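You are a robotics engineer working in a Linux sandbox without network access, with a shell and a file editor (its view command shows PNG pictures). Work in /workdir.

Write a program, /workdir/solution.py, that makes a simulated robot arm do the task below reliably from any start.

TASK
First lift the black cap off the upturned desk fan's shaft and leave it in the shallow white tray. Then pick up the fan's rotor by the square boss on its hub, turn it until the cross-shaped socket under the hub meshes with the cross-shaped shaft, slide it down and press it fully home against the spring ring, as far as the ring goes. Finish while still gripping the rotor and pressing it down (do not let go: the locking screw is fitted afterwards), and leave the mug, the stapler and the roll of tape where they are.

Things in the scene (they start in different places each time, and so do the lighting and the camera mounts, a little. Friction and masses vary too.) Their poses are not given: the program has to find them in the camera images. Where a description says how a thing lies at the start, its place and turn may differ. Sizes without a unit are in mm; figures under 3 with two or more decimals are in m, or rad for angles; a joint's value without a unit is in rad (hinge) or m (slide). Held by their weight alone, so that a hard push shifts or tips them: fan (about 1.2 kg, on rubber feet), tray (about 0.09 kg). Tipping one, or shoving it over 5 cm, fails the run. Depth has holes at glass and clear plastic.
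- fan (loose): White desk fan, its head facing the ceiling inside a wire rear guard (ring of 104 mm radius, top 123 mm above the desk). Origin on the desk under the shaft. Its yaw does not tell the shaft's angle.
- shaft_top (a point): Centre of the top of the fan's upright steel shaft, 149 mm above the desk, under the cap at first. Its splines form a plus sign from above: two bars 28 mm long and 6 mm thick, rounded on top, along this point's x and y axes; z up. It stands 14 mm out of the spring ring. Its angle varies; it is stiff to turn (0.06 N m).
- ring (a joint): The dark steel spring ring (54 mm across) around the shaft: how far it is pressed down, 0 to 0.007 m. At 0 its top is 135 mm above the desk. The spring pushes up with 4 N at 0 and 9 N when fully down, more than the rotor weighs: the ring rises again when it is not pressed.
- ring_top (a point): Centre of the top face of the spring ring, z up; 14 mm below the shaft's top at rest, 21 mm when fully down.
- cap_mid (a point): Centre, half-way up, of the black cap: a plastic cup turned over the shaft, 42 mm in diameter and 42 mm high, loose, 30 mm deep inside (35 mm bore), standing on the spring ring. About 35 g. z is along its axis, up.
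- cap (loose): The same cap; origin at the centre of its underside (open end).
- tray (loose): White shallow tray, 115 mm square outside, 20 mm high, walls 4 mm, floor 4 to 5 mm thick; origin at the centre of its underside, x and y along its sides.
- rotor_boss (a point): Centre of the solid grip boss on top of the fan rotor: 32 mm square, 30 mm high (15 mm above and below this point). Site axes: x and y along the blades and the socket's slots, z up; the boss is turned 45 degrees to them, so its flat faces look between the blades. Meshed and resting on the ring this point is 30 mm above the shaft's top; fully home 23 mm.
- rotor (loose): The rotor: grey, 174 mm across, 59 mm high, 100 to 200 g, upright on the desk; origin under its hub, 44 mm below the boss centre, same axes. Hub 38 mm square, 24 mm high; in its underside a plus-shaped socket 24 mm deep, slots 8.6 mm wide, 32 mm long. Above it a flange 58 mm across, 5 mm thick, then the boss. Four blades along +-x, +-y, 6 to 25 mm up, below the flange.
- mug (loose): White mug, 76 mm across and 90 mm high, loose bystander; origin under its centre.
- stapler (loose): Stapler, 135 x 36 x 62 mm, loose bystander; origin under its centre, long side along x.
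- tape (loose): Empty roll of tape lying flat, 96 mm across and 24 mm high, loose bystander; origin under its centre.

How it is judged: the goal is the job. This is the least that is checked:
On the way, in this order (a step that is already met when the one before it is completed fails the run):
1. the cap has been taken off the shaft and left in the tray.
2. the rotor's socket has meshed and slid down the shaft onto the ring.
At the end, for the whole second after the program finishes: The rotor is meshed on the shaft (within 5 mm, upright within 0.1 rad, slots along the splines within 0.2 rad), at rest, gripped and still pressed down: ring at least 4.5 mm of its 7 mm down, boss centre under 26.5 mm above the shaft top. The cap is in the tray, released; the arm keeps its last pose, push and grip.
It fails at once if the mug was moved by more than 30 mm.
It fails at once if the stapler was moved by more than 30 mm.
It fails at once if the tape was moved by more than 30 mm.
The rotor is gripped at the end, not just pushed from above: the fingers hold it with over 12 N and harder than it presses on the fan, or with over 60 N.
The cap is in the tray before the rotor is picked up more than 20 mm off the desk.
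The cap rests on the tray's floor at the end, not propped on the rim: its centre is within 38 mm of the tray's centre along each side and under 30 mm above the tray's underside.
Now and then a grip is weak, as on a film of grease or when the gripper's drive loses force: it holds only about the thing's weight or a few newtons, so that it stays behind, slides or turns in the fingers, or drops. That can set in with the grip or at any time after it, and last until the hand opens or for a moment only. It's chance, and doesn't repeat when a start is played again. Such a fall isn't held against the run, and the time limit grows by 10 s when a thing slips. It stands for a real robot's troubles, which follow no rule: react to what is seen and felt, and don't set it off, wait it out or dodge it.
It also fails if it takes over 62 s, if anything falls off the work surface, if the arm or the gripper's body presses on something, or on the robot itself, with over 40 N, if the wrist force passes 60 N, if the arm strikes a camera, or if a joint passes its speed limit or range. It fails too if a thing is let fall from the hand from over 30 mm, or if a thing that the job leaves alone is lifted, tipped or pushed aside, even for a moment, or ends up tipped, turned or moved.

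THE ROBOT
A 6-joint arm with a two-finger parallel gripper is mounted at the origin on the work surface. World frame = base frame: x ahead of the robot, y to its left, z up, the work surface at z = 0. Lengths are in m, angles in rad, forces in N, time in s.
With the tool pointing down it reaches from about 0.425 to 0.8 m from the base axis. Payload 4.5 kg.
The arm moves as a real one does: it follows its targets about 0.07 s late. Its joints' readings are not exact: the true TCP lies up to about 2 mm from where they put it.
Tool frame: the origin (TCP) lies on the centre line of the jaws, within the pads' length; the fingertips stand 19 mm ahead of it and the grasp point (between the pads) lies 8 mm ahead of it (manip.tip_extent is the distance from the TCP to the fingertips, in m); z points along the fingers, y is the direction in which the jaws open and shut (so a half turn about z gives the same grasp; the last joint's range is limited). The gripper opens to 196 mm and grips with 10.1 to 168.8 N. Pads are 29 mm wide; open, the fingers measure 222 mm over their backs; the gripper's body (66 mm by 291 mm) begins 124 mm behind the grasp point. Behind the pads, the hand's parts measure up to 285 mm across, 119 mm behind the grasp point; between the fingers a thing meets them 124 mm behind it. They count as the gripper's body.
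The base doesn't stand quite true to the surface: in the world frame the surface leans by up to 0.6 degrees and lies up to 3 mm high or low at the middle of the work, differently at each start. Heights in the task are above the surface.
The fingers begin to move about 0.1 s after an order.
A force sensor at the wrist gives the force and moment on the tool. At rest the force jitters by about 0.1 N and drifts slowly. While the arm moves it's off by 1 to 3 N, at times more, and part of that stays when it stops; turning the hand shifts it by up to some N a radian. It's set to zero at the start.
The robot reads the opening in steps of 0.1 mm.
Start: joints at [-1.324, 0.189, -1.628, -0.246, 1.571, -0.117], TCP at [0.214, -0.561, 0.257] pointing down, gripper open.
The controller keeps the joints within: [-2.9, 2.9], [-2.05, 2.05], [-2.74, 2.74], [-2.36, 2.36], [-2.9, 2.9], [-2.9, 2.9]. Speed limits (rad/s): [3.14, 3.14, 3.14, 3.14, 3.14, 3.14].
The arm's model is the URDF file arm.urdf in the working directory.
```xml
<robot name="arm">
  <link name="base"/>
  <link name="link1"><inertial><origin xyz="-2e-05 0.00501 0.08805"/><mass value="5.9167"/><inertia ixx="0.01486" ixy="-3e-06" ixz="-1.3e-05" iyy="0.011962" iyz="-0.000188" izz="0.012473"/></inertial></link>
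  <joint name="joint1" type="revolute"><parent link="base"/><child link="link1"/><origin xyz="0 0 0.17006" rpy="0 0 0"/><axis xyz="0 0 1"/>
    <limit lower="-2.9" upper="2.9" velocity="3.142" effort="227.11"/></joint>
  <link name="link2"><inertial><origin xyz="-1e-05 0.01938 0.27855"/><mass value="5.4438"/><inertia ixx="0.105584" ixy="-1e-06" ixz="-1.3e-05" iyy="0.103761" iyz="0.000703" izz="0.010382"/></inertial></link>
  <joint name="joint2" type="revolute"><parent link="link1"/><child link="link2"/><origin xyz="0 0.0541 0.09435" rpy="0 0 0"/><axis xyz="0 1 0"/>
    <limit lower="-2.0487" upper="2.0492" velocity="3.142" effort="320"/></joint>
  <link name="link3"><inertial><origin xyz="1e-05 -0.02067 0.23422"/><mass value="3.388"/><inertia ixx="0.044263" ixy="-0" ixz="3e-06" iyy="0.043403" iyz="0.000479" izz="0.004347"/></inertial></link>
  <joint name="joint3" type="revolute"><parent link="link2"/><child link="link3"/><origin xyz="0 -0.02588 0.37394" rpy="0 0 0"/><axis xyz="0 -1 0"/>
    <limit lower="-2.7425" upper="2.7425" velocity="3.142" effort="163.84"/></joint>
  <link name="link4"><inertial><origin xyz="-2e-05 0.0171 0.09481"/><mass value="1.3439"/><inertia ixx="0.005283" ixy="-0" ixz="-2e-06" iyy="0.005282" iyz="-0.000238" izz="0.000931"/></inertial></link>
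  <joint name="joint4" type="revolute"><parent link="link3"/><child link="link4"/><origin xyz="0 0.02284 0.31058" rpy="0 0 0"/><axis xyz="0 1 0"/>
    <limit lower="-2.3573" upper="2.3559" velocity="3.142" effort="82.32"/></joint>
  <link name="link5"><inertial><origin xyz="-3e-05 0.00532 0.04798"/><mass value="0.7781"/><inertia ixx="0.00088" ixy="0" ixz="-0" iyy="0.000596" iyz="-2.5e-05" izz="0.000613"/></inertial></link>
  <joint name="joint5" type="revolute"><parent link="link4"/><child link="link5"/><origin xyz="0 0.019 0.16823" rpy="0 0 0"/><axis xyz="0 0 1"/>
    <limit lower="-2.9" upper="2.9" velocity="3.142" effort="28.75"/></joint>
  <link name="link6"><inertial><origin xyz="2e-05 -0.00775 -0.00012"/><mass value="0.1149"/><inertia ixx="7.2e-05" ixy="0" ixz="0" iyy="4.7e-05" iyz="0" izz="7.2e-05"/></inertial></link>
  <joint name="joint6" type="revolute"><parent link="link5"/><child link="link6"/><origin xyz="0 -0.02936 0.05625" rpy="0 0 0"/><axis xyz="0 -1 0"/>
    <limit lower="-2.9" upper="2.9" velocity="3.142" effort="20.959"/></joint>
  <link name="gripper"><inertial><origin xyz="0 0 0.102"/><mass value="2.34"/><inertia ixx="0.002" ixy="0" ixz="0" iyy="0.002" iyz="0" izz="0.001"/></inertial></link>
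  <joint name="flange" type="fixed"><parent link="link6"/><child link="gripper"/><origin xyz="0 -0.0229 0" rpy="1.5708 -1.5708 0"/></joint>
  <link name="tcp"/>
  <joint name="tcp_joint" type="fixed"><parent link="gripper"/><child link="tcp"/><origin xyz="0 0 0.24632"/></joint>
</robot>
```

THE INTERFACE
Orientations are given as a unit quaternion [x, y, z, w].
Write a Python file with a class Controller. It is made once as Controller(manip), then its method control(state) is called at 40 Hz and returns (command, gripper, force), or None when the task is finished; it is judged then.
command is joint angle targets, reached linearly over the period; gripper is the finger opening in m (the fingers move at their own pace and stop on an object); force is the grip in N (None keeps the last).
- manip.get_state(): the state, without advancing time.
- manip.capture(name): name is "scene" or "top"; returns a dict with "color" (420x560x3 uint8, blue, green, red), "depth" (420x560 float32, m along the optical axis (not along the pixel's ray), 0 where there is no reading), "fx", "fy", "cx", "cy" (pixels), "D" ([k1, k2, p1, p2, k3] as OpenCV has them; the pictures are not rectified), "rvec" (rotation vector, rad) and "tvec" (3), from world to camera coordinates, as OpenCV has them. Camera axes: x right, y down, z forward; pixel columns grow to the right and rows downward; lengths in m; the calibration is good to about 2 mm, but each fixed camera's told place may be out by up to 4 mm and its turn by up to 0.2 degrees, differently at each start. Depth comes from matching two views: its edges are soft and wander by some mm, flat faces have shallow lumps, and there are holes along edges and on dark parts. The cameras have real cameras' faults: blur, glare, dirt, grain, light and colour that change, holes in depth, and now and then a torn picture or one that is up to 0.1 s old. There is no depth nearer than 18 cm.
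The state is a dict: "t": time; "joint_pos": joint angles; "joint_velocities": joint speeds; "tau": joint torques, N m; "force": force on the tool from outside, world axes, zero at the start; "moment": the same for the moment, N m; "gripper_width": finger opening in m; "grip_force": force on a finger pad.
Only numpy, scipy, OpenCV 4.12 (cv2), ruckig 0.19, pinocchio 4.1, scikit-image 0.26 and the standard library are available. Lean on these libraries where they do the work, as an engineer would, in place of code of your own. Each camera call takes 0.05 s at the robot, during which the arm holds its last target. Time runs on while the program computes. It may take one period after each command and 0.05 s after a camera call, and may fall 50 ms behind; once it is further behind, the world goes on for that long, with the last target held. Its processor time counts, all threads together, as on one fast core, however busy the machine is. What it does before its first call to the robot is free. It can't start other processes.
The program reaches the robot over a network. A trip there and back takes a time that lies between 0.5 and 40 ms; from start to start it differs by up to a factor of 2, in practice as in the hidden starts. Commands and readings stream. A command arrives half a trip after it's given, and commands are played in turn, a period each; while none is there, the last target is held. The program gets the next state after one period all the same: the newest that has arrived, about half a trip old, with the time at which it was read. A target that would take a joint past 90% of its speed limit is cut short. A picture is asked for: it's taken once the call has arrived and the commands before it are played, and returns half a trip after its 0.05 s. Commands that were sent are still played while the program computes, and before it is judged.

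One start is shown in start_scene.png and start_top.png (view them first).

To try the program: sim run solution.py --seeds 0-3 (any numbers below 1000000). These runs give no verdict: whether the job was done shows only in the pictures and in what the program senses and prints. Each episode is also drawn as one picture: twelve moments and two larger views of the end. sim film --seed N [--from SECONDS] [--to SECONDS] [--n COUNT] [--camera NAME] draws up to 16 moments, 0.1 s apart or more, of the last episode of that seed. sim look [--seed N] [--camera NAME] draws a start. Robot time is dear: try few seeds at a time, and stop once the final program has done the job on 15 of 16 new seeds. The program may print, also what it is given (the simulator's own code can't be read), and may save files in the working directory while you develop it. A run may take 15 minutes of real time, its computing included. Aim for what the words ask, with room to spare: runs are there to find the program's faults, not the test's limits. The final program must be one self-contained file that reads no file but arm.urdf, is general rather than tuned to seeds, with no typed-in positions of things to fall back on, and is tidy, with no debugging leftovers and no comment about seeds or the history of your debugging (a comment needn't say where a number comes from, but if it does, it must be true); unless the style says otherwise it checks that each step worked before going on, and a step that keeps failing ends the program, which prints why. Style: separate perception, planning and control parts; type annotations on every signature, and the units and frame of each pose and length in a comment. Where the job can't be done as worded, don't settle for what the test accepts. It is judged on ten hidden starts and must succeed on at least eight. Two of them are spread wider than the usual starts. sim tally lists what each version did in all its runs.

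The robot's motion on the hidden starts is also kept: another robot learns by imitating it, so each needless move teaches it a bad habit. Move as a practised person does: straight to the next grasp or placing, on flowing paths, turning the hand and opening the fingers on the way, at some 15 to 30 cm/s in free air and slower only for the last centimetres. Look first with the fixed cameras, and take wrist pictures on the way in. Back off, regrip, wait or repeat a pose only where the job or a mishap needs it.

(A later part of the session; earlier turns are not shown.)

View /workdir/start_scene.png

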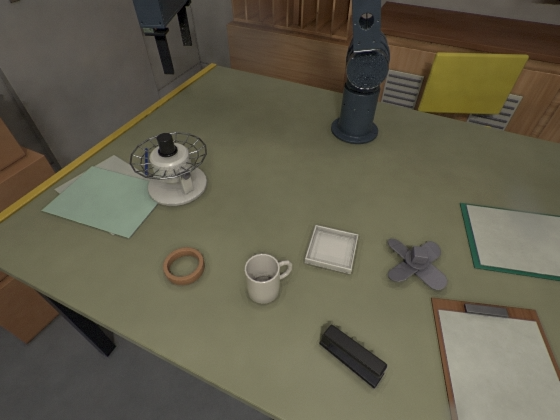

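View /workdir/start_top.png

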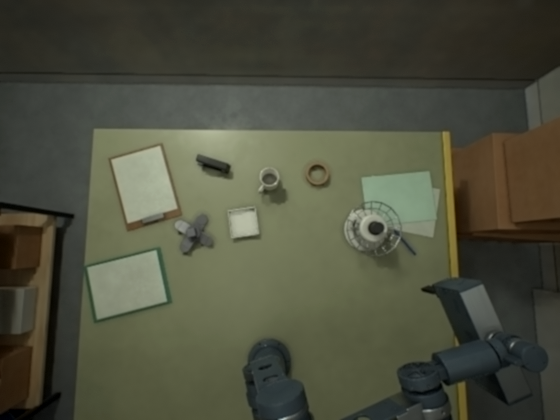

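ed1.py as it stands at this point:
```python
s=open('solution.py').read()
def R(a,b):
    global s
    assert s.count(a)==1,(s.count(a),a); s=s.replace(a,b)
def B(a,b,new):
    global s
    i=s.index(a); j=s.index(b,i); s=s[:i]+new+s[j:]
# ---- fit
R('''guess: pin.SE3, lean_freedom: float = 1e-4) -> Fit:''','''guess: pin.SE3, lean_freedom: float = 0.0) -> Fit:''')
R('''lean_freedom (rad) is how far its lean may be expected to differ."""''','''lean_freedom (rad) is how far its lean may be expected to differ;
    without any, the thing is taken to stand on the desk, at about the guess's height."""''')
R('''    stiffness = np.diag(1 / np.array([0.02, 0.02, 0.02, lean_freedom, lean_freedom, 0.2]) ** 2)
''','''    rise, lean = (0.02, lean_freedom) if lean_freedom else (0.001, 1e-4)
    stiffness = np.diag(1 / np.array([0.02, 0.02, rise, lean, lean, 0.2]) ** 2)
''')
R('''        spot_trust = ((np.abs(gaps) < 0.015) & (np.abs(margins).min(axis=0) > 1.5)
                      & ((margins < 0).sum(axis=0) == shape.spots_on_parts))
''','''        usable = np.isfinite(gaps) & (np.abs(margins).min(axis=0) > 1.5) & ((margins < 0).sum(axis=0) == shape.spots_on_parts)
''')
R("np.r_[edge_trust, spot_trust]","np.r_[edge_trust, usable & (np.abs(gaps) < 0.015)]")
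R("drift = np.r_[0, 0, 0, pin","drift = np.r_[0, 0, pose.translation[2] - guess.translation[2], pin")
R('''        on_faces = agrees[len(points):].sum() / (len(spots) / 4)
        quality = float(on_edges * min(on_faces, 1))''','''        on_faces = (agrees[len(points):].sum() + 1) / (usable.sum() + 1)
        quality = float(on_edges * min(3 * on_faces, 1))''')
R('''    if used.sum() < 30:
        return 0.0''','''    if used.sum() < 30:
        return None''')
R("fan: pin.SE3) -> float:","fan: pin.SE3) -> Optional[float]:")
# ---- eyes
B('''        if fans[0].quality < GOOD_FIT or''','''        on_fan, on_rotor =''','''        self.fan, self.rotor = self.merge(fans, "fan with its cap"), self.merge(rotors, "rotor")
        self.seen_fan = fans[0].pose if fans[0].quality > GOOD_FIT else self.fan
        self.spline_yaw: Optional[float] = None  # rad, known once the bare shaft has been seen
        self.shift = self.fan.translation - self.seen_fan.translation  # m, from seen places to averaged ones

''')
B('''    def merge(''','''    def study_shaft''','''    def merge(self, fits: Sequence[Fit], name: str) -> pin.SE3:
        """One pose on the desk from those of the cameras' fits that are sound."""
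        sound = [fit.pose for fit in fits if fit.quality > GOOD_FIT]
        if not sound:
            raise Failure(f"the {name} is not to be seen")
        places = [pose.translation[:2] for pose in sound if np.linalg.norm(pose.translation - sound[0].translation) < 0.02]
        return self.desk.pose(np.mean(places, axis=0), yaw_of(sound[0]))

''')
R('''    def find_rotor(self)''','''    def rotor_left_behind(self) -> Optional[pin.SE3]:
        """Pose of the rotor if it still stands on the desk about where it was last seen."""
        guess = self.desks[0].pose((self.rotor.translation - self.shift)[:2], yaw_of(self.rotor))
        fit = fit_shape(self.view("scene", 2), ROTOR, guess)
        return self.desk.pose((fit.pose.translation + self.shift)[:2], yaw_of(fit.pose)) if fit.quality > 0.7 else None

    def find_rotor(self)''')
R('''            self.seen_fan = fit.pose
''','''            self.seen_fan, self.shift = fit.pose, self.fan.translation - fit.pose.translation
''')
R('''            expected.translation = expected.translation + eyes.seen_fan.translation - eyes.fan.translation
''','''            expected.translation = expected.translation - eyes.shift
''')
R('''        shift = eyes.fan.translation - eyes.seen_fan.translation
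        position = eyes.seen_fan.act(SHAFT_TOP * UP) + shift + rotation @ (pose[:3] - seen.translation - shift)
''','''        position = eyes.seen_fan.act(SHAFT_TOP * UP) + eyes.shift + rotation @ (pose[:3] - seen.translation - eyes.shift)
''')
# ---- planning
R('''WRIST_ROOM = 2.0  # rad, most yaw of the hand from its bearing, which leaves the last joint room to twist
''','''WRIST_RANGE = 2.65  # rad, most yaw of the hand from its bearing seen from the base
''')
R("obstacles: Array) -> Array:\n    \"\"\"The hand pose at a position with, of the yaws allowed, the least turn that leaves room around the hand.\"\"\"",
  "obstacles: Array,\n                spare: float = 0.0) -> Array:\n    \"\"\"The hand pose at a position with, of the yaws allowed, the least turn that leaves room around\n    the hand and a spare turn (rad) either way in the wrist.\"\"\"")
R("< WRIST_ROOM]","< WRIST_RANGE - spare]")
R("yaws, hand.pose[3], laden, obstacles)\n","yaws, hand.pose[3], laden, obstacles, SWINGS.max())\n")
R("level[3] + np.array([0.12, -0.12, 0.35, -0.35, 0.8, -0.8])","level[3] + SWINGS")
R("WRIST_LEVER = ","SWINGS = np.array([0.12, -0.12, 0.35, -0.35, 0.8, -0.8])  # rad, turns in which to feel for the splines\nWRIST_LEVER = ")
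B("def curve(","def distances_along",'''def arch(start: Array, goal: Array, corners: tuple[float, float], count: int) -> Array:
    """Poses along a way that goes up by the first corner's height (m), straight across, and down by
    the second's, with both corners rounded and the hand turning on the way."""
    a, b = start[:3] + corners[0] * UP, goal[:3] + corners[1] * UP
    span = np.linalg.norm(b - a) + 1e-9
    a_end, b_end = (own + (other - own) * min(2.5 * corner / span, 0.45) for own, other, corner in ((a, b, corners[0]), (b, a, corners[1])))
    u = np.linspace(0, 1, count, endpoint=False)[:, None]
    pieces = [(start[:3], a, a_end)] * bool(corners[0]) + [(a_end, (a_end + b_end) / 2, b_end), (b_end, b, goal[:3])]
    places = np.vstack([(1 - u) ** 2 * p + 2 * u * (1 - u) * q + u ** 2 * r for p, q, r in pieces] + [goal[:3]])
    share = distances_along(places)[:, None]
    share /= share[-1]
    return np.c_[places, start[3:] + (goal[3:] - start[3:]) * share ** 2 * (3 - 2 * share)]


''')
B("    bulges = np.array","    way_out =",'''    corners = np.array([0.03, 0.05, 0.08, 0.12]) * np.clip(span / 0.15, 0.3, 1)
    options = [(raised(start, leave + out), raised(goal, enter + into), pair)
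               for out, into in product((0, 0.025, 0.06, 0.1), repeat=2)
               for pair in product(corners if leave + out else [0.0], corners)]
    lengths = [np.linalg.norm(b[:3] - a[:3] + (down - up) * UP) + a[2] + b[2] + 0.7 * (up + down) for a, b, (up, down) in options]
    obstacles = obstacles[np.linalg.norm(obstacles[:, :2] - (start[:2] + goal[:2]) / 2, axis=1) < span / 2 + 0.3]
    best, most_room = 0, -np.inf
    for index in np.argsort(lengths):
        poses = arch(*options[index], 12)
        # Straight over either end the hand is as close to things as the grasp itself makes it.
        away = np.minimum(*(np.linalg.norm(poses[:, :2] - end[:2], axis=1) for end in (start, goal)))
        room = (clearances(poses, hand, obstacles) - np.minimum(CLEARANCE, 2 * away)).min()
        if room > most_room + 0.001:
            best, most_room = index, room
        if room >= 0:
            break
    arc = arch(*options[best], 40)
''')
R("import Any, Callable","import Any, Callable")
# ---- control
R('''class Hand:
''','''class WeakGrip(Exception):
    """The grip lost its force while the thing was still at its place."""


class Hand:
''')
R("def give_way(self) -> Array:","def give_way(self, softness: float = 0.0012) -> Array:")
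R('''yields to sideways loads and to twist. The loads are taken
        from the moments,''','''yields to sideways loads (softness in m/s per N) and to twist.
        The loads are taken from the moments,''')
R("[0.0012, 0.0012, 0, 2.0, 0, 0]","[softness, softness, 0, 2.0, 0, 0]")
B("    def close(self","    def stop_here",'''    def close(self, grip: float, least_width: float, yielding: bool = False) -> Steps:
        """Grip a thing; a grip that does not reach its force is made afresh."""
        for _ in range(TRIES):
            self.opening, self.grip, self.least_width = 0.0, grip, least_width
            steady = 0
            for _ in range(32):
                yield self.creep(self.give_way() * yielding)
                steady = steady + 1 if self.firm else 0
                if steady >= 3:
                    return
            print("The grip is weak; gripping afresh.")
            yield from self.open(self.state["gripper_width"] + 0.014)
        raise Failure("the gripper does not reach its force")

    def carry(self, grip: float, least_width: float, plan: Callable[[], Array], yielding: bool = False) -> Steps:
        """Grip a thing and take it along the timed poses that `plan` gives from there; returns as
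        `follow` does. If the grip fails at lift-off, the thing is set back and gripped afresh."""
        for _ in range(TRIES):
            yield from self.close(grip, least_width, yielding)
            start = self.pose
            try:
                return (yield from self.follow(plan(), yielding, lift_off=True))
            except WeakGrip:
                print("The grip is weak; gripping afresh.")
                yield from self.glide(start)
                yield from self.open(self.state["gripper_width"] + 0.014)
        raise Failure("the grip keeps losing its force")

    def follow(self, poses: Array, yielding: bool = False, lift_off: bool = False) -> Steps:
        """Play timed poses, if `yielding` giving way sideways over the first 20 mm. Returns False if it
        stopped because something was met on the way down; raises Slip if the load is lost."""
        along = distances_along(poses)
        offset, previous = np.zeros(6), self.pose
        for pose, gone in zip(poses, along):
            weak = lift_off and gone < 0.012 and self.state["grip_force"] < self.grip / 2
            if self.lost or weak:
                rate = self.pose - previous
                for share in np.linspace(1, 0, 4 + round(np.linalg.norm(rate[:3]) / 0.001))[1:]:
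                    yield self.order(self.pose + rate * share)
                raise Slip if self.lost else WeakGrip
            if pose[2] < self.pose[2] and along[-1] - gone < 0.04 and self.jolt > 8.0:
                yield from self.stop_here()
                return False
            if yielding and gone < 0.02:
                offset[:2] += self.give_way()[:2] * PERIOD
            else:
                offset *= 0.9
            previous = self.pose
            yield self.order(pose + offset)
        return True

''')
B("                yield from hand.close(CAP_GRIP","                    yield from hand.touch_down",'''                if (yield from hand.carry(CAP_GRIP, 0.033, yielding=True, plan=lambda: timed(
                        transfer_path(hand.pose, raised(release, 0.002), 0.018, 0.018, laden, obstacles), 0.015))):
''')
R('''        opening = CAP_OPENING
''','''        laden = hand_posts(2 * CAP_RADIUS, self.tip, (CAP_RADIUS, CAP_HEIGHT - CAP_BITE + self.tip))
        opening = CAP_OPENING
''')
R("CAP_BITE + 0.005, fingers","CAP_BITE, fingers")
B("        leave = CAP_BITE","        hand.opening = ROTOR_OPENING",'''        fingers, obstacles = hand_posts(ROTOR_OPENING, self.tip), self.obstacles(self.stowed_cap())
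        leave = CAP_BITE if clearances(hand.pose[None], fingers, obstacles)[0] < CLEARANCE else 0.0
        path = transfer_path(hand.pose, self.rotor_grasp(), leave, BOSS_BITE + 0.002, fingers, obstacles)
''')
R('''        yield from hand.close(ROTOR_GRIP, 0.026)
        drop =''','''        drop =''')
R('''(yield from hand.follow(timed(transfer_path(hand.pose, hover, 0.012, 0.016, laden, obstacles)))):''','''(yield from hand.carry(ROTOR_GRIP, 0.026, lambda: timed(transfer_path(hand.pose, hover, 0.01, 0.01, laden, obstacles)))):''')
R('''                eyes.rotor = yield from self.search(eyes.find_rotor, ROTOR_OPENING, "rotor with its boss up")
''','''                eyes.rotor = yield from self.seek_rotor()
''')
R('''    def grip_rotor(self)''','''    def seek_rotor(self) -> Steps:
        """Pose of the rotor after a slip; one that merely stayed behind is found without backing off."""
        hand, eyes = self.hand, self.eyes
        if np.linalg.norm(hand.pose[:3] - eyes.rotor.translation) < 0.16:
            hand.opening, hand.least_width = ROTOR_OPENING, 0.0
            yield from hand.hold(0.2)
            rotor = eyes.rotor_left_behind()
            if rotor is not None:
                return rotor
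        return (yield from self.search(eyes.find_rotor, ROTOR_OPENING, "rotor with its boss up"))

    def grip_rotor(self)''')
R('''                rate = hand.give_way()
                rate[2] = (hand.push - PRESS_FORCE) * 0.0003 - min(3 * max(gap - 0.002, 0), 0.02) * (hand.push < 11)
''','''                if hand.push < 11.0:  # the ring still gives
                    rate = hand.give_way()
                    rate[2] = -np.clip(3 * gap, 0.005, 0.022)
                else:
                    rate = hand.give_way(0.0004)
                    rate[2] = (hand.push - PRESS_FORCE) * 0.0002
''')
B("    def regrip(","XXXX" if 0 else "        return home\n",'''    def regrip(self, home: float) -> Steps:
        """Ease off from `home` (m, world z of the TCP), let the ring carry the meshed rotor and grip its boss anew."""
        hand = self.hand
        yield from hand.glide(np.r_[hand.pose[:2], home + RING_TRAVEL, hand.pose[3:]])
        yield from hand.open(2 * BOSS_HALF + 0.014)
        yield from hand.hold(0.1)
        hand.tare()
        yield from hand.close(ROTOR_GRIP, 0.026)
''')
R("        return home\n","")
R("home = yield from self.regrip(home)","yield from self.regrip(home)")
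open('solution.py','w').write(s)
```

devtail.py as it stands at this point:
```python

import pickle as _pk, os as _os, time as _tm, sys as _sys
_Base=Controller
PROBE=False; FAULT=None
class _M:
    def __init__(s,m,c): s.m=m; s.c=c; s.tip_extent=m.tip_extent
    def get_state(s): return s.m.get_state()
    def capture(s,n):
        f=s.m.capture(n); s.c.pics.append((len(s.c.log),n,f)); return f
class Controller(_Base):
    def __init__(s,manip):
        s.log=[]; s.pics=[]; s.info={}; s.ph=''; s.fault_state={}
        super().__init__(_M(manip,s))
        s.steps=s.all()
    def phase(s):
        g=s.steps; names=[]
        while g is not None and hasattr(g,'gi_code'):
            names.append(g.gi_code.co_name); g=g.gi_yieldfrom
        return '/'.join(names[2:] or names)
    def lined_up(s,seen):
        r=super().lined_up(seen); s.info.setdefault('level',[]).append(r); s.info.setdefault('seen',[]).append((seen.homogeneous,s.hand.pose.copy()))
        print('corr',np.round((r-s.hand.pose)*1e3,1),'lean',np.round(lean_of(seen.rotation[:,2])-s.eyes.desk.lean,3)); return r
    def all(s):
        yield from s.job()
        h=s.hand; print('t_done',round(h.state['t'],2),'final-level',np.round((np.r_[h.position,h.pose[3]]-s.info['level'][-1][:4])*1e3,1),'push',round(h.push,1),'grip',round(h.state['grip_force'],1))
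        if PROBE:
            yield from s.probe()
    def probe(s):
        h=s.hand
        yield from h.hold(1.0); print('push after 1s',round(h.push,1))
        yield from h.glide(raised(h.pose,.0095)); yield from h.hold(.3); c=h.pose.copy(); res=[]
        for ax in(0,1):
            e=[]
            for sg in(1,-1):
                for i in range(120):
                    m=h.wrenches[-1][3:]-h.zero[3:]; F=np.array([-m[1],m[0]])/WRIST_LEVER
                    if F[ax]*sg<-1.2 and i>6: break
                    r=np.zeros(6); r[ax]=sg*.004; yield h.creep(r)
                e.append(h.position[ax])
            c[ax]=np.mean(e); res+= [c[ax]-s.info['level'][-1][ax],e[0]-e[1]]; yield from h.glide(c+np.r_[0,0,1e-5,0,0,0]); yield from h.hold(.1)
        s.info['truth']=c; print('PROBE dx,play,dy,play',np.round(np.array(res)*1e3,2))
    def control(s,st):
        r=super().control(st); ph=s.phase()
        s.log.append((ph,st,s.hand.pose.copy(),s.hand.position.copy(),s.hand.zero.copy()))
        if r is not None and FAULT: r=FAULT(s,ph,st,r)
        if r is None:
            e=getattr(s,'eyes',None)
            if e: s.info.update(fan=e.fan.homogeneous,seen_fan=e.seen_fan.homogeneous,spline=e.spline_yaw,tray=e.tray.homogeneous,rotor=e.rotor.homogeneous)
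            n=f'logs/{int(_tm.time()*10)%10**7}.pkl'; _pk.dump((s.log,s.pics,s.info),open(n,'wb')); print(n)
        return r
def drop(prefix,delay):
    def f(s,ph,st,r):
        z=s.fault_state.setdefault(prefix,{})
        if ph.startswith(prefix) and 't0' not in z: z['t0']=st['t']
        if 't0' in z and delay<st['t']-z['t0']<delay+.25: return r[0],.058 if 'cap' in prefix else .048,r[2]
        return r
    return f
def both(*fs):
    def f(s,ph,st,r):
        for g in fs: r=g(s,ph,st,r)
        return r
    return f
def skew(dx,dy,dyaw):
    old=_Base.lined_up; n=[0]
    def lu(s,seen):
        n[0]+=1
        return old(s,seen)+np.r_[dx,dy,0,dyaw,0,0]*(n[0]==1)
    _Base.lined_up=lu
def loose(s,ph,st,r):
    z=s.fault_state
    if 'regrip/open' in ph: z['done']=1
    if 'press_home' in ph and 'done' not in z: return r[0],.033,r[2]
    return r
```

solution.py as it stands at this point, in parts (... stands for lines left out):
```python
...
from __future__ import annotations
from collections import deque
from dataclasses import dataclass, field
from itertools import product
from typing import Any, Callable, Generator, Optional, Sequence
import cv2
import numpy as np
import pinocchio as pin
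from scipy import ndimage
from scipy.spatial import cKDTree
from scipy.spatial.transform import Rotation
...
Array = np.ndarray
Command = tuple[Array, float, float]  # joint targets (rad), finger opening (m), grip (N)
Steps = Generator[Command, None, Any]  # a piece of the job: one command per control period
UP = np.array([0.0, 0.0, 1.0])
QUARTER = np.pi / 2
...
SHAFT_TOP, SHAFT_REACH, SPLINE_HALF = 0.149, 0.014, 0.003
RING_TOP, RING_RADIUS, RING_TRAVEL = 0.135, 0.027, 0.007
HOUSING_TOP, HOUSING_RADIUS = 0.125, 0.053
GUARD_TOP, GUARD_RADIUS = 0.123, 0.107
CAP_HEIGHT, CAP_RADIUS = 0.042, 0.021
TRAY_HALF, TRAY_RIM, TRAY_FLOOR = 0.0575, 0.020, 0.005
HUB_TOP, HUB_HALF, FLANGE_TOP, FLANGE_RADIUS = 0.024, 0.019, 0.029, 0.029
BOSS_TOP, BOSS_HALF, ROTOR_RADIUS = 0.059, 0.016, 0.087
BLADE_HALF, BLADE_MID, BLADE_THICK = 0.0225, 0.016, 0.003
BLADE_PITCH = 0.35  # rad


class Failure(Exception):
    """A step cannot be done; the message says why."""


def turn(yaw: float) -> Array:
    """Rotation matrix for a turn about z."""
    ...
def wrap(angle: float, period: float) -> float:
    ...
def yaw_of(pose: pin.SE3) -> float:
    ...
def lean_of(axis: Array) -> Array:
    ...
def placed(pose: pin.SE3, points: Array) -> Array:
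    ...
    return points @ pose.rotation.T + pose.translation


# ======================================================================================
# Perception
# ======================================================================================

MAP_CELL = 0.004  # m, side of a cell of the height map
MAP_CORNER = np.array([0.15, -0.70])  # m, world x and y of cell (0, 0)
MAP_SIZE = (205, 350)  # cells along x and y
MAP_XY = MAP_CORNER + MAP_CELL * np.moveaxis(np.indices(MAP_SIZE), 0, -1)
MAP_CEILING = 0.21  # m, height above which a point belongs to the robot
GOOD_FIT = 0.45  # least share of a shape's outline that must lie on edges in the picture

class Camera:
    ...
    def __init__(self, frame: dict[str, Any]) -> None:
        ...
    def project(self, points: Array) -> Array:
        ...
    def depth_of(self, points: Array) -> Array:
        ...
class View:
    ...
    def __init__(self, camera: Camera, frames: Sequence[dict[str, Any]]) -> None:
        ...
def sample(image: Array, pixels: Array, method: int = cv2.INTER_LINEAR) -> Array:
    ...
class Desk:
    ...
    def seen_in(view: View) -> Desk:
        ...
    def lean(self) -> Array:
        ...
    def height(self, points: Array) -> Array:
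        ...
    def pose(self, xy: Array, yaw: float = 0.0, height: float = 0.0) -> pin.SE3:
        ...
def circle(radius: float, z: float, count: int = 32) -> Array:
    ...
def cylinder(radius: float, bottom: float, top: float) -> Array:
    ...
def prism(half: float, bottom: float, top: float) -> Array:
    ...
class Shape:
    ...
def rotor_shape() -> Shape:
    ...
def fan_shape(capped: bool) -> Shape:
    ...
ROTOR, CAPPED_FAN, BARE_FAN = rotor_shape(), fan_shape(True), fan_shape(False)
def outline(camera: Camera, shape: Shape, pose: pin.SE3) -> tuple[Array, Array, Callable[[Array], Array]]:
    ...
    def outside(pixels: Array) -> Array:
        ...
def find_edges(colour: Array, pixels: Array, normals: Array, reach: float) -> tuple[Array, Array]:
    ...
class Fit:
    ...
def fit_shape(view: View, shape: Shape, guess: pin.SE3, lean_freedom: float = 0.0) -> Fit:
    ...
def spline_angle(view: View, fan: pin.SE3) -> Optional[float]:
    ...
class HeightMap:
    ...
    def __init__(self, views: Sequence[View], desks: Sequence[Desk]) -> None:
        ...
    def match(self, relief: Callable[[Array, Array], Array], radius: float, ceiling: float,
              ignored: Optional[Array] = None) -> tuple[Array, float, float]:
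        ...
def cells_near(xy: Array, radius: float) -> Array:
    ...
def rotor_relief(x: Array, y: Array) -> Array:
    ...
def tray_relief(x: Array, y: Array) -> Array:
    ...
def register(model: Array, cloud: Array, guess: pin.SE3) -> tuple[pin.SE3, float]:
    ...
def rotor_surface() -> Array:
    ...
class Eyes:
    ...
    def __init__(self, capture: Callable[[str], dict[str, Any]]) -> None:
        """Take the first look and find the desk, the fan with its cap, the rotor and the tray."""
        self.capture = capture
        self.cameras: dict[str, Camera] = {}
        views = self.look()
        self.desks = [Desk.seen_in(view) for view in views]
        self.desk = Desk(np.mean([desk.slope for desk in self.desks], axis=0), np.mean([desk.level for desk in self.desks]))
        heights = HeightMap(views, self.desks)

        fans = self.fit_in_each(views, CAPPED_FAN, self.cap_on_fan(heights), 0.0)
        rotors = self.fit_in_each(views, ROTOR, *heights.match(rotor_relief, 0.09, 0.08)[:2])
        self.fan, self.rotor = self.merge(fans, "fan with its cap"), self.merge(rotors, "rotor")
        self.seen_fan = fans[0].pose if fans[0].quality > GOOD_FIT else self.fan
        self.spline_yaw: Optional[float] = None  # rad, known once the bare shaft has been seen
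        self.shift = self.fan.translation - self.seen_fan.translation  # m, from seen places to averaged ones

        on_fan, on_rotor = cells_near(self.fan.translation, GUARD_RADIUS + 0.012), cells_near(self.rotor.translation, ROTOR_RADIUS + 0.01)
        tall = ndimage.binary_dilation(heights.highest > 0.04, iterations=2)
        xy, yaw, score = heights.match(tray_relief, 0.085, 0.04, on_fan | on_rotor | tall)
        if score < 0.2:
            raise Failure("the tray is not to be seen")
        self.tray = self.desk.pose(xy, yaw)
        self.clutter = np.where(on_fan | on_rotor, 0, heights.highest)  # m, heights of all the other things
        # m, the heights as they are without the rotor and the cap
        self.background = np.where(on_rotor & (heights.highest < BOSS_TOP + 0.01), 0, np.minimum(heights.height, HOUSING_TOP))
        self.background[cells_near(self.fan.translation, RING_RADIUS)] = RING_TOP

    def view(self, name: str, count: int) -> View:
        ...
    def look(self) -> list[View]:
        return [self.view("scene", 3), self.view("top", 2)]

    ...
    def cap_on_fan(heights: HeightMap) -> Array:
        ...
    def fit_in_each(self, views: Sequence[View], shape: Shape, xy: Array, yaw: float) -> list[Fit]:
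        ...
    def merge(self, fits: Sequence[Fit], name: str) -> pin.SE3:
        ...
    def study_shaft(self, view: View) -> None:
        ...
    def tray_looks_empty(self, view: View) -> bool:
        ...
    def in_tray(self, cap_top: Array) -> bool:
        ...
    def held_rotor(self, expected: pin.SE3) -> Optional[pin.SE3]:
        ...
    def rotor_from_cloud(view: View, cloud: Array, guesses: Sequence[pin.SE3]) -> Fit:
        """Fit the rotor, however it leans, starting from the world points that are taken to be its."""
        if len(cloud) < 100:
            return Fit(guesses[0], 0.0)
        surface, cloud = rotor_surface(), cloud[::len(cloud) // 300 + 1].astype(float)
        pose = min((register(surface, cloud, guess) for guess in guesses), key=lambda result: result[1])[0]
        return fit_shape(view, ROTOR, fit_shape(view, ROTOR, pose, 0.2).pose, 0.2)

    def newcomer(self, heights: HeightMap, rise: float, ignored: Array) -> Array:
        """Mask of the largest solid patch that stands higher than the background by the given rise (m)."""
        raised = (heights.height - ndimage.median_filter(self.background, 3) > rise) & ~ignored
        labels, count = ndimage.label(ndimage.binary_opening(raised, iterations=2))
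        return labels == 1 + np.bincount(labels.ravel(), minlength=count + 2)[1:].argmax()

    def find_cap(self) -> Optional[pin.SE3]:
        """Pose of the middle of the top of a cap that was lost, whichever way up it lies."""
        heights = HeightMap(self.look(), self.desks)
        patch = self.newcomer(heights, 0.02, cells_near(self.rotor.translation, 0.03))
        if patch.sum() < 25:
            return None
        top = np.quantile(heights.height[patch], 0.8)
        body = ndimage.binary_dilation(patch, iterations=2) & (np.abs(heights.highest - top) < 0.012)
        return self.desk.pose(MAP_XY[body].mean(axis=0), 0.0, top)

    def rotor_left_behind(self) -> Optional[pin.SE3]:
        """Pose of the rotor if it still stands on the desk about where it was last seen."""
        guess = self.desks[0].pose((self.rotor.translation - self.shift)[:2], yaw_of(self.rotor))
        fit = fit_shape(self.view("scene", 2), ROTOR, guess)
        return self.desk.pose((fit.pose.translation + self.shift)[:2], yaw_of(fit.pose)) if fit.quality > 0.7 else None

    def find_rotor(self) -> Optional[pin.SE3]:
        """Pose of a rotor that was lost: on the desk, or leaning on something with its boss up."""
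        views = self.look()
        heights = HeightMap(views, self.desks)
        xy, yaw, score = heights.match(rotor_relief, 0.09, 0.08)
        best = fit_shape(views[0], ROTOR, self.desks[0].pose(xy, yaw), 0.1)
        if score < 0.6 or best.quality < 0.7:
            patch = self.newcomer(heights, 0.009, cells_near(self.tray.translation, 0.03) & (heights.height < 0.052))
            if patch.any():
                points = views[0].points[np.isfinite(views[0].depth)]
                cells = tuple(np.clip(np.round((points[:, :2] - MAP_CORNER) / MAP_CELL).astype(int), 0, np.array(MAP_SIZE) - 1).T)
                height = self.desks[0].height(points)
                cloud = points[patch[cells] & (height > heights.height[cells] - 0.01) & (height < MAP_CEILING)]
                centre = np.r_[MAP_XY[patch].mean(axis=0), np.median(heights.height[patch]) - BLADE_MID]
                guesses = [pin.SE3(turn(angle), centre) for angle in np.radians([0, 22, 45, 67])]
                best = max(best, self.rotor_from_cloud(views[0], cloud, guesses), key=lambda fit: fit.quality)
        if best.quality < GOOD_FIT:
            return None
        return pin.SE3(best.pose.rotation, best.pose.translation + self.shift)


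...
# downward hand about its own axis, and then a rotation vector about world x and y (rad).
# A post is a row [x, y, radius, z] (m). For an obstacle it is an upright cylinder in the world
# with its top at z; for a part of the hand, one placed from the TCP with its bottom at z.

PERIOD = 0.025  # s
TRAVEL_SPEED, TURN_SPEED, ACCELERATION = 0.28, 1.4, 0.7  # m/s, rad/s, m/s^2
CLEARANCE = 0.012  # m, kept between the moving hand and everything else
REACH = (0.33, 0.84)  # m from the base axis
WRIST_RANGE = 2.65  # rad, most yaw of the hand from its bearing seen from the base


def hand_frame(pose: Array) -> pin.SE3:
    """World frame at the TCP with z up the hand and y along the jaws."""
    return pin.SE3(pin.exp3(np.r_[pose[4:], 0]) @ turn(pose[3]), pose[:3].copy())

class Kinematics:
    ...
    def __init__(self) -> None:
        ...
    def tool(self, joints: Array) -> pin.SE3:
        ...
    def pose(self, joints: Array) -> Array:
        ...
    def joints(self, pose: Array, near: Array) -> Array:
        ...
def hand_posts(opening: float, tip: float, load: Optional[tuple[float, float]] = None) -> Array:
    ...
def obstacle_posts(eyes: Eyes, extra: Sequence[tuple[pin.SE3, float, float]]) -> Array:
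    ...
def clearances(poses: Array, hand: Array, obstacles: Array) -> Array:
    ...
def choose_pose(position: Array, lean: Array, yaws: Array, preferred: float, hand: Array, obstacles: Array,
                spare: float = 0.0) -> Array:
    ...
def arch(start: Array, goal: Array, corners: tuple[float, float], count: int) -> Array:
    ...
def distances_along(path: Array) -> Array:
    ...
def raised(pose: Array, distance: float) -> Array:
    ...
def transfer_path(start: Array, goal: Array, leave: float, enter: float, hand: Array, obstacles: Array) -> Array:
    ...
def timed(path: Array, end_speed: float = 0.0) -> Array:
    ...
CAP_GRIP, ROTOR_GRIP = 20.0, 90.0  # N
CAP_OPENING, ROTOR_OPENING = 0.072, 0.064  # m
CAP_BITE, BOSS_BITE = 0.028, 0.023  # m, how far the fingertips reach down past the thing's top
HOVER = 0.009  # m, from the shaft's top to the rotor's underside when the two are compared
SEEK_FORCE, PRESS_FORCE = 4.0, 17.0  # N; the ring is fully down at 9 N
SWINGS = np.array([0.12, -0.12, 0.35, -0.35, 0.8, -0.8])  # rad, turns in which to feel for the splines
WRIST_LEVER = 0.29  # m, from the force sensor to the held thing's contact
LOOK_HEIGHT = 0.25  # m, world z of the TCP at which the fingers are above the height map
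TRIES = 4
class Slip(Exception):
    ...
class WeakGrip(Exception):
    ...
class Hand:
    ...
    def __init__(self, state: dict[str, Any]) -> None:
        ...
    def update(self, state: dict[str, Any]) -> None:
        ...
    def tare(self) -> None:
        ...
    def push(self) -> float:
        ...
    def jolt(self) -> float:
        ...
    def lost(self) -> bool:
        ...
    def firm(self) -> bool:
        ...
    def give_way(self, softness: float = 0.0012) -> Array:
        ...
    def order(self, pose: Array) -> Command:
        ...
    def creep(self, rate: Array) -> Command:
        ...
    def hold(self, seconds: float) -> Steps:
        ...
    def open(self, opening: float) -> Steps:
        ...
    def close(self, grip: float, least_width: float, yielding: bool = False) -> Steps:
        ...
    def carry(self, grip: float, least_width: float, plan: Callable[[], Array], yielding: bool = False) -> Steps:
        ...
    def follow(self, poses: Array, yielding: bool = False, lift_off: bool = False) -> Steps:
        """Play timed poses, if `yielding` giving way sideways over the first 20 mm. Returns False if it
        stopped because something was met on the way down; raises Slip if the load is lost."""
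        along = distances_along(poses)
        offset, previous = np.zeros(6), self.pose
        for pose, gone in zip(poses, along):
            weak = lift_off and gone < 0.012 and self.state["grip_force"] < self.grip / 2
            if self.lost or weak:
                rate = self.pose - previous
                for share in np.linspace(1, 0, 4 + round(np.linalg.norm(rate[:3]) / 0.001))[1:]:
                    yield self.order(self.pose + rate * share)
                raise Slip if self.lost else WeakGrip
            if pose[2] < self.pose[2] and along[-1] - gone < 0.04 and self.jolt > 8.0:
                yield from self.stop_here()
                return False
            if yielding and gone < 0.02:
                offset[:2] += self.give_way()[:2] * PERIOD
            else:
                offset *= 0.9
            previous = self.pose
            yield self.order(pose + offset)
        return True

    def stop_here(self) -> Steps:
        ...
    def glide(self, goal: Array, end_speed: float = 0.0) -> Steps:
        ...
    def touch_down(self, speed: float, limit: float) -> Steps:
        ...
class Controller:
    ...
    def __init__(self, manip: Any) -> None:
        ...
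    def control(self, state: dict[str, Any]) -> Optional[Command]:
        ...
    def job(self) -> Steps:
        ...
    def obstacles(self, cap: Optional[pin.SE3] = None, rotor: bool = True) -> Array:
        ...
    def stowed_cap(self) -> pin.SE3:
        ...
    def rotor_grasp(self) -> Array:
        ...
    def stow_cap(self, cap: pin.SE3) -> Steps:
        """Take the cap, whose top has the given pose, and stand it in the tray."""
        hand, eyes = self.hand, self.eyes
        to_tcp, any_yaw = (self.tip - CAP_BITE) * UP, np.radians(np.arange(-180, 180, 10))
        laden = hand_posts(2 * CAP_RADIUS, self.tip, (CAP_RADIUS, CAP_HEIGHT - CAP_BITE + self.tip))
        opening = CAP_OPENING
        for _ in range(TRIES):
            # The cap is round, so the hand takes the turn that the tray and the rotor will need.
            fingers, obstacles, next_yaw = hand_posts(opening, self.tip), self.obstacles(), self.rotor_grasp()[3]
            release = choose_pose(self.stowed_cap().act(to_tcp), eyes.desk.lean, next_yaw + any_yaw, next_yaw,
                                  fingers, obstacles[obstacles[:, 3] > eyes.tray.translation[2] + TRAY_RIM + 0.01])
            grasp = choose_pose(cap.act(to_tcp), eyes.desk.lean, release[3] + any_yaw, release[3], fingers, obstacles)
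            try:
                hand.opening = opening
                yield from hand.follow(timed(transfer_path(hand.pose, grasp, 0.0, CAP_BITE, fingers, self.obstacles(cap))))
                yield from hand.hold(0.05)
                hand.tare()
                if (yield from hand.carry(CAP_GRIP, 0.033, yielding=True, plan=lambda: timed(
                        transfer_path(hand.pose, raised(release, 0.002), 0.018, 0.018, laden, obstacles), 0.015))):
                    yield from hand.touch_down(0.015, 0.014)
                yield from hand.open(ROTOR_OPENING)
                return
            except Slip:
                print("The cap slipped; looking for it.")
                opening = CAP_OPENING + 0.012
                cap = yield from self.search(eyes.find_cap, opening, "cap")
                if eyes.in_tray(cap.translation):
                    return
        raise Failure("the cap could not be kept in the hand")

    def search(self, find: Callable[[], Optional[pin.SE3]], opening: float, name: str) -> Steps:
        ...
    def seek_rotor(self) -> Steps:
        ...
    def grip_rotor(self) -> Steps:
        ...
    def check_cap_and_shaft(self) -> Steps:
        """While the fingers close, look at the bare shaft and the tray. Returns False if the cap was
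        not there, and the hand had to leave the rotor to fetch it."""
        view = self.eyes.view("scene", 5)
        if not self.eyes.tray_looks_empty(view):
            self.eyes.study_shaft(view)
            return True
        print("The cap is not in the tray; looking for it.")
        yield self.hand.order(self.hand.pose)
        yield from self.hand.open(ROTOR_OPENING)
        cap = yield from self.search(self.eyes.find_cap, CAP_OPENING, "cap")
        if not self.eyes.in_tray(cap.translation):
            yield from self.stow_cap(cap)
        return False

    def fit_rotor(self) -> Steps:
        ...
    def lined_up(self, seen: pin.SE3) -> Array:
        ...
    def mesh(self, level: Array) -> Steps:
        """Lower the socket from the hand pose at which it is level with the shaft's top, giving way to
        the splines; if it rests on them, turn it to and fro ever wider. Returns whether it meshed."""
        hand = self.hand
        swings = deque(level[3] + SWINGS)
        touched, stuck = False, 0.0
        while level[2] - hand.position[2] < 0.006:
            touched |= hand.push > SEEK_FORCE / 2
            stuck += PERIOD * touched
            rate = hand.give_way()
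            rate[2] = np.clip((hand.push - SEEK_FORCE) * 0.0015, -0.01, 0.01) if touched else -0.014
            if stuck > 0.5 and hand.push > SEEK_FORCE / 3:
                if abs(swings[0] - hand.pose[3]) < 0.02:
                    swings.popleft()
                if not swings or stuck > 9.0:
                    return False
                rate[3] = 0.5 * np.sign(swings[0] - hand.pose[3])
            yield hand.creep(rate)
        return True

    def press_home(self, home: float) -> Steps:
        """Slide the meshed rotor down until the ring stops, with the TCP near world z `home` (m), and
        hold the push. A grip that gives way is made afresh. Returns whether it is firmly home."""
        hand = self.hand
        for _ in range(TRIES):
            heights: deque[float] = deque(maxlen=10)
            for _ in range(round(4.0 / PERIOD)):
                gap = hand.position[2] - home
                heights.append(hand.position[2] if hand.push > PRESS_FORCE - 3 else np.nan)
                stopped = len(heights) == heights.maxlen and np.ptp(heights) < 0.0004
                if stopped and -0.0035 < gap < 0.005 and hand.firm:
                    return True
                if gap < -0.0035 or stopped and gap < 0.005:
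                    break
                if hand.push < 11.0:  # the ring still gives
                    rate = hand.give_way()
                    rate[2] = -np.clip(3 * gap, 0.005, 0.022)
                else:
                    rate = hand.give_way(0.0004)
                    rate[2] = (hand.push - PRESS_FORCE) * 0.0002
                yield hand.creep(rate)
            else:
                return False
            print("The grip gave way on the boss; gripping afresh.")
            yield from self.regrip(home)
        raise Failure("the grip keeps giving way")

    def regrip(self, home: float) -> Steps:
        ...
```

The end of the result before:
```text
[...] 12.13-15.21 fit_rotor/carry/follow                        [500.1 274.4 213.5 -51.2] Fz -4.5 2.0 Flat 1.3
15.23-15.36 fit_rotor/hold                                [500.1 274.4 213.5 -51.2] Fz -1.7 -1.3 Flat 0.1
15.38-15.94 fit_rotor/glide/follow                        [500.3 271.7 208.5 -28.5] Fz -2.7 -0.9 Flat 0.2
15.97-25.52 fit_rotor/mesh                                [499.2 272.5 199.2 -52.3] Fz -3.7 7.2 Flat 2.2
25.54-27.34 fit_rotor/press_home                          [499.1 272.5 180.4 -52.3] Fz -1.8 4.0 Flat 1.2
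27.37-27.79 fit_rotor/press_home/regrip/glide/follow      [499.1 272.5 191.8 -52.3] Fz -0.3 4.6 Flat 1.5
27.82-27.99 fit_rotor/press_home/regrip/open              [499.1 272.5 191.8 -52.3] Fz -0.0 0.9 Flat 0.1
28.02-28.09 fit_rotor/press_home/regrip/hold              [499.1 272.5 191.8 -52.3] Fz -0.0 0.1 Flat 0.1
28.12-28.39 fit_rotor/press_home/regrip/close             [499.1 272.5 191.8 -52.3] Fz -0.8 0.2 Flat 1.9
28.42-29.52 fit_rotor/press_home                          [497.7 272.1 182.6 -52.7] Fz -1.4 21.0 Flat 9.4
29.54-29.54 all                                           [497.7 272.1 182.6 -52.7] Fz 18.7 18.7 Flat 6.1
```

```bash
cd /workdir; cat > ed2.py <<'E'
exec(open('ed1.py').read().split('# ---- fit')[0])
B("    def newcomer(","    def rotor_left_behind",'''    def find_cap(self) -> Optional[pin.SE3]:
        """Pose of the middle of the top of a cap that was lost, whichever way up it lies: it is what
        stands above the shaft, or else the solid patch that is darker and nearer than at first."""
        for name, first, desk in zip(CAMERAS, self.first_views, self.desks):
            view = self.view(name, 3)
            height = desk.height(view.points)
            on_fan = (np.linalg.norm(view.points[..., :2] - self.fan.translation[:2], axis=2) < HOUSING_RADIUS) & (height > RING_TOP + 0.004)
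            shade = view.colour.sum(axis=2) / (first.colour.sum(axis=2) + 1)
            changed = (shade < 0.8 * np.median(shade)) & ~(view.depth > first.depth - 0.006) & (height > 0.004)
            mask = ((changed | on_fan) & (height < MAP_CEILING - 0.015)).astype(np.uint8)
            square = np.ones((3, 3), np.uint8)
            mask = cv2.morphologyEx(cv2.morphologyEx(mask, cv2.MORPH_CLOSE, square), cv2.MORPH_OPEN, square, iterations=2)
            count, labels = cv2.connectedComponents(mask)
            found = []
            for label in range(1, count):
                patch = (labels == label) & np.isfinite(height)
                top = max(np.quantile(height[patch], 0.9), CAP_HEIGHT) if patch.any() else 0.0
                area = np.sum((view.depth[patch] / view.camera.matrix[0, 0]) ** 2)  # m^2
                spread = np.linalg.norm(view.points[patch].std(axis=0)) if patch.any() else np.inf
                if 0.0007 < area < 0.004 and spread < 0.035:
                    # The ray through the middle of its silhouette passes through its centre.
                    ray = view.camera.rays[patch].mean(axis=0)
                    above = desk.height(view.camera.position) - (top - CAP_HEIGHT / 2)
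                    centre = view.camera.position + ray * above / (desk.slope @ ray[:2] - ray[2])
                    if REACH[0] - 0.1 < np.hypot(*centre[:2]) < REACH[1] + 0.1:
                        found.append((area, self.desk.pose(centre[:2], 0.0, top)))
            if found:
                return max(found, key=lambda item: item[0])[1]
        return None

''')
R('''            patch = self.newcomer(heights, 0.009, cells_near(self.tray.translation, 0.03) & (heights.height < 0.052))
            if patch.any():
''','''            cap = cells_near(self.tray.translation, 0.03) & (heights.height < 0.052)
            new = (heights.height - ndimage.median_filter(self.background, 3) > 0.009) & (heights.height < MAP_CEILING - 0.01)
            labels, count = ndimage.label(ndimage.binary_opening(new & ~cap, iterations=2))
            if count:
                patch = labels == 1 + np.bincount(labels.ravel())[1:].argmax()
''')
R("        views = self.look()\n        self.desks","        self.first_views = views = self.look()\n        self.desks")
R('''        return [self.view("scene", 3), self.view("top", 2)]''','''        return [self.view(name, count) for name, count in zip(CAMERAS, (3, 2))]''')
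R("MAP_CELL = 0.004 ",'CAMERAS = ("scene", "top")  # the first is the nearer and sharper one\nMAP_CELL = 0.004 ')
R("REACH = (0.33, 0.84)  # m from the base axis\n","")
R("BLADE_PITCH = 0.35  # rad\n","BLADE_PITCH = 0.35  # rad\nREACH = (0.33, 0.84)  # m from the base axis, for the downward hand\n")
# cap beside the fan
B("            # The cap is round,","                    yield from hand.touch_down",'''            # The cap is round, so the hand takes the turn that the tray and the rotor will need.
            fingers, obstacles, next_yaw = hand_posts(opening, self.tip), self.obstacles(), self.rotor_grasp()[3]
            release = choose_pose(self.stowed_cap().act(to_tcp), eyes.desk.lean, next_yaw + any_yaw, next_yaw,
                                  fingers, obstacles[obstacles[:, 3] > eyes.tray.translation[2] + TRAY_RIM + 0.01])
            yaws, lean, way_in = release[3] + any_yaw, eyes.desk.lean, 0.0
            outward = (cap.translation - eyes.fan.translation) * [1, 1, 0]
            if RING_RADIUS < np.linalg.norm(outward) < GUARD_RADIUS + 0.035:
                # Fallen in or by the guard: the jaws run along its rim, and slant in under it if need be.
                yaws = np.arctan2(outward[1], outward[0]) + np.pi * np.arange(-1, 2)
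                if eyes.desk.height(cap.translation) < 0.08:
                    lean, way_in = 0.35 * np.cross(UP, outward)[:2] / np.linalg.norm(outward), 0.11
            grasp = choose_pose(cap.act(to_tcp), lean, yaws, release[3], fingers, obstacles)
            if way_in:
                release[3:] = grasp[3:]  # the same slant stands the cap down as it stood
            try:
                hand.opening = opening
                yield from hand.follow(timed(transfer_path(hand.pose, grasp, 0.0, CAP_BITE + way_in, fingers, self.obstacles(cap))))
                yield from hand.hold(0.05)
                hand.tare()
                if (yield from hand.carry(CAP_GRIP, 0.033, yielding=True, plan=lambda: timed(
                        transfer_path(hand.pose, raised(release, 0.002), 0.018 + way_in, 0.018, laden, obstacles), 0.015))):
''')
B("        swings = deque","        return True\n\n    def press_home",'''        swings = deque(level[3] + SWINGS)
        touched, caught, stuck, lowest = False, False, 0.0, hand.position[2]
        while level[2] - hand.position[2] < 0.006:
            touched |= hand.push > SEEK_FORCE / 2
            stuck += PERIOD * touched
            if not caught and stuck > 0.5 and level[2] - hand.position[2] > 0.002:
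                # The splines are in the mouths of the slots: only a small wiggle is still of use.
                caught, stuck, swings = True, 0.0, deque(hand.pose[3] + np.tile(SWINGS[:2], 2))
            if hand.position[2] < lowest - 0.001:
                lowest, stuck = hand.position[2], stuck * (not caught)
            rate = hand.give_way()
            rate[2] = np.clip((hand.push - SEEK_FORCE) * 0.0015, -0.01, 0.01) if touched else -0.014
            if stuck > 0.5 and hand.push > SEEK_FORCE / 3:
                if abs(swings[0] - hand.pose[3]) < 0.02:
                    swings.popleft()
                if not swings:
                    return False
                rate[3] = 0.5 * np.sign(swings[0] - hand.pose[3])
            yield hand.creep(rate)
''')
R('''turn it to and fro ever wider. Returns''','''turn it to and fro ever wider. Returns''')
R("hand.give_way(0.0004)","hand.give_way(0.0007)")
R("4.0, 17.0","4.0, 16.0")
open('solution.py','w').write(s)
d=open('devtail.py').read()
d=d.replace("s.c.pics.append((len(s.c.log),n,f))","s.c.pics.append((len(s.c.log),n,f))").replace("_pk.dump((s.log,s.pics,s.info),open(n,'wb')); print(n)","_pk.dump((s.log,s.pics[:35],s.info),open(n,'wb')); print(n,len(s.pics))")
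open('devtail.py','w').write(d)
E
python ed2.py; cat > t8.py <<'E'
import pickle,numpy as np,solution as S,itertools,cv2
np.set_printoptions(precision=1,suppress=True)
for f in('logs/2179767.pkl','logs/2180459.pkl'):
    u=pickle._Unpickler(open(f,'rb'))
    try: u.load()
    except Exception as e: pass
    pics=[v for v in u.memo.values() if isinstance(v,tuple) and len(v)==3 and isinstance(v[1],str) and isinstance(v[2],dict) and 'tvec' in v[2]]
    it={n:iter([p[2] for p in pics if p[1]==n]) for n in S.CAMERAS}
    e=S.Eyes(lambda n:next(it[n])); print(f,len(pics),e.fan.translation*1e3,e.tray.translation*1e3)
    for k in range(5,len(pics)-4,5):
        for cams in(0,1):
            it={n:itertools.cycle([p[2] for p in pics[k:k+5] if p[1]==n]) for n in S.CAMERAS}
            if cams: it['scene']=itertools.cycle([dict(pics[0][2],depth=pics[0][2]['depth']*0)])
            c=e.find_cap(); print(pics[k][0],None if c is None else c.translation*1e3,end=' ')
        print()
    it={n:itertools.cycle([p[2] for p in pics[:5] if p[1]==n]) for n in S.CAMERAS}; print('on fan',e.find_cap().translation*1e3)
E
python t8.py
```

```text
logs/2179767.pkl 40 [477.9 293.5   3.5] [498.  -76.    3.3]
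310 [487.4 185.   45.5] 310 [486.  185.4  69.7] 
383 [487.2 184.6  45.5] 383 [485.1 185.3  52.2] 
488 [488.1 184.6  45.5] 488 [488.3 185.1  45.5] 
488 [487.6 185.3  45.5] 488 [484.  184.5  45.5] 
488 [487.9 185.1  45.5] 488 [485.2 185.   45.5] 
488 [488.1 184.9  45.5] 488 [487.7 186.4  45.5] 
488 [487.8 185.   45.5] 488 [486.9 186.1  47.4] 
on fan [480.  293.1 181.3]
logs/2180459.pkl 40 [ 510.2 -299.2   -2.3] [502. -32.  -0.]
245 [603.1 -60.9  41.7] 245 None 
245 [603.8 -60.3  41.7] 245 [ 728.9 -455.8   38.2] 
245 [602.8 -61.1  41.7] 245 None 
245 [602.9 -61.1  41.7] 245 None 
245 [603.1 -60.8  41.7] 245 None 
245 [604.  -60.4  41.7] 245 None 
245 [603.  -60.8  41.7] 245 None 
on fan [ 511.4 -302.5  174.9]
```

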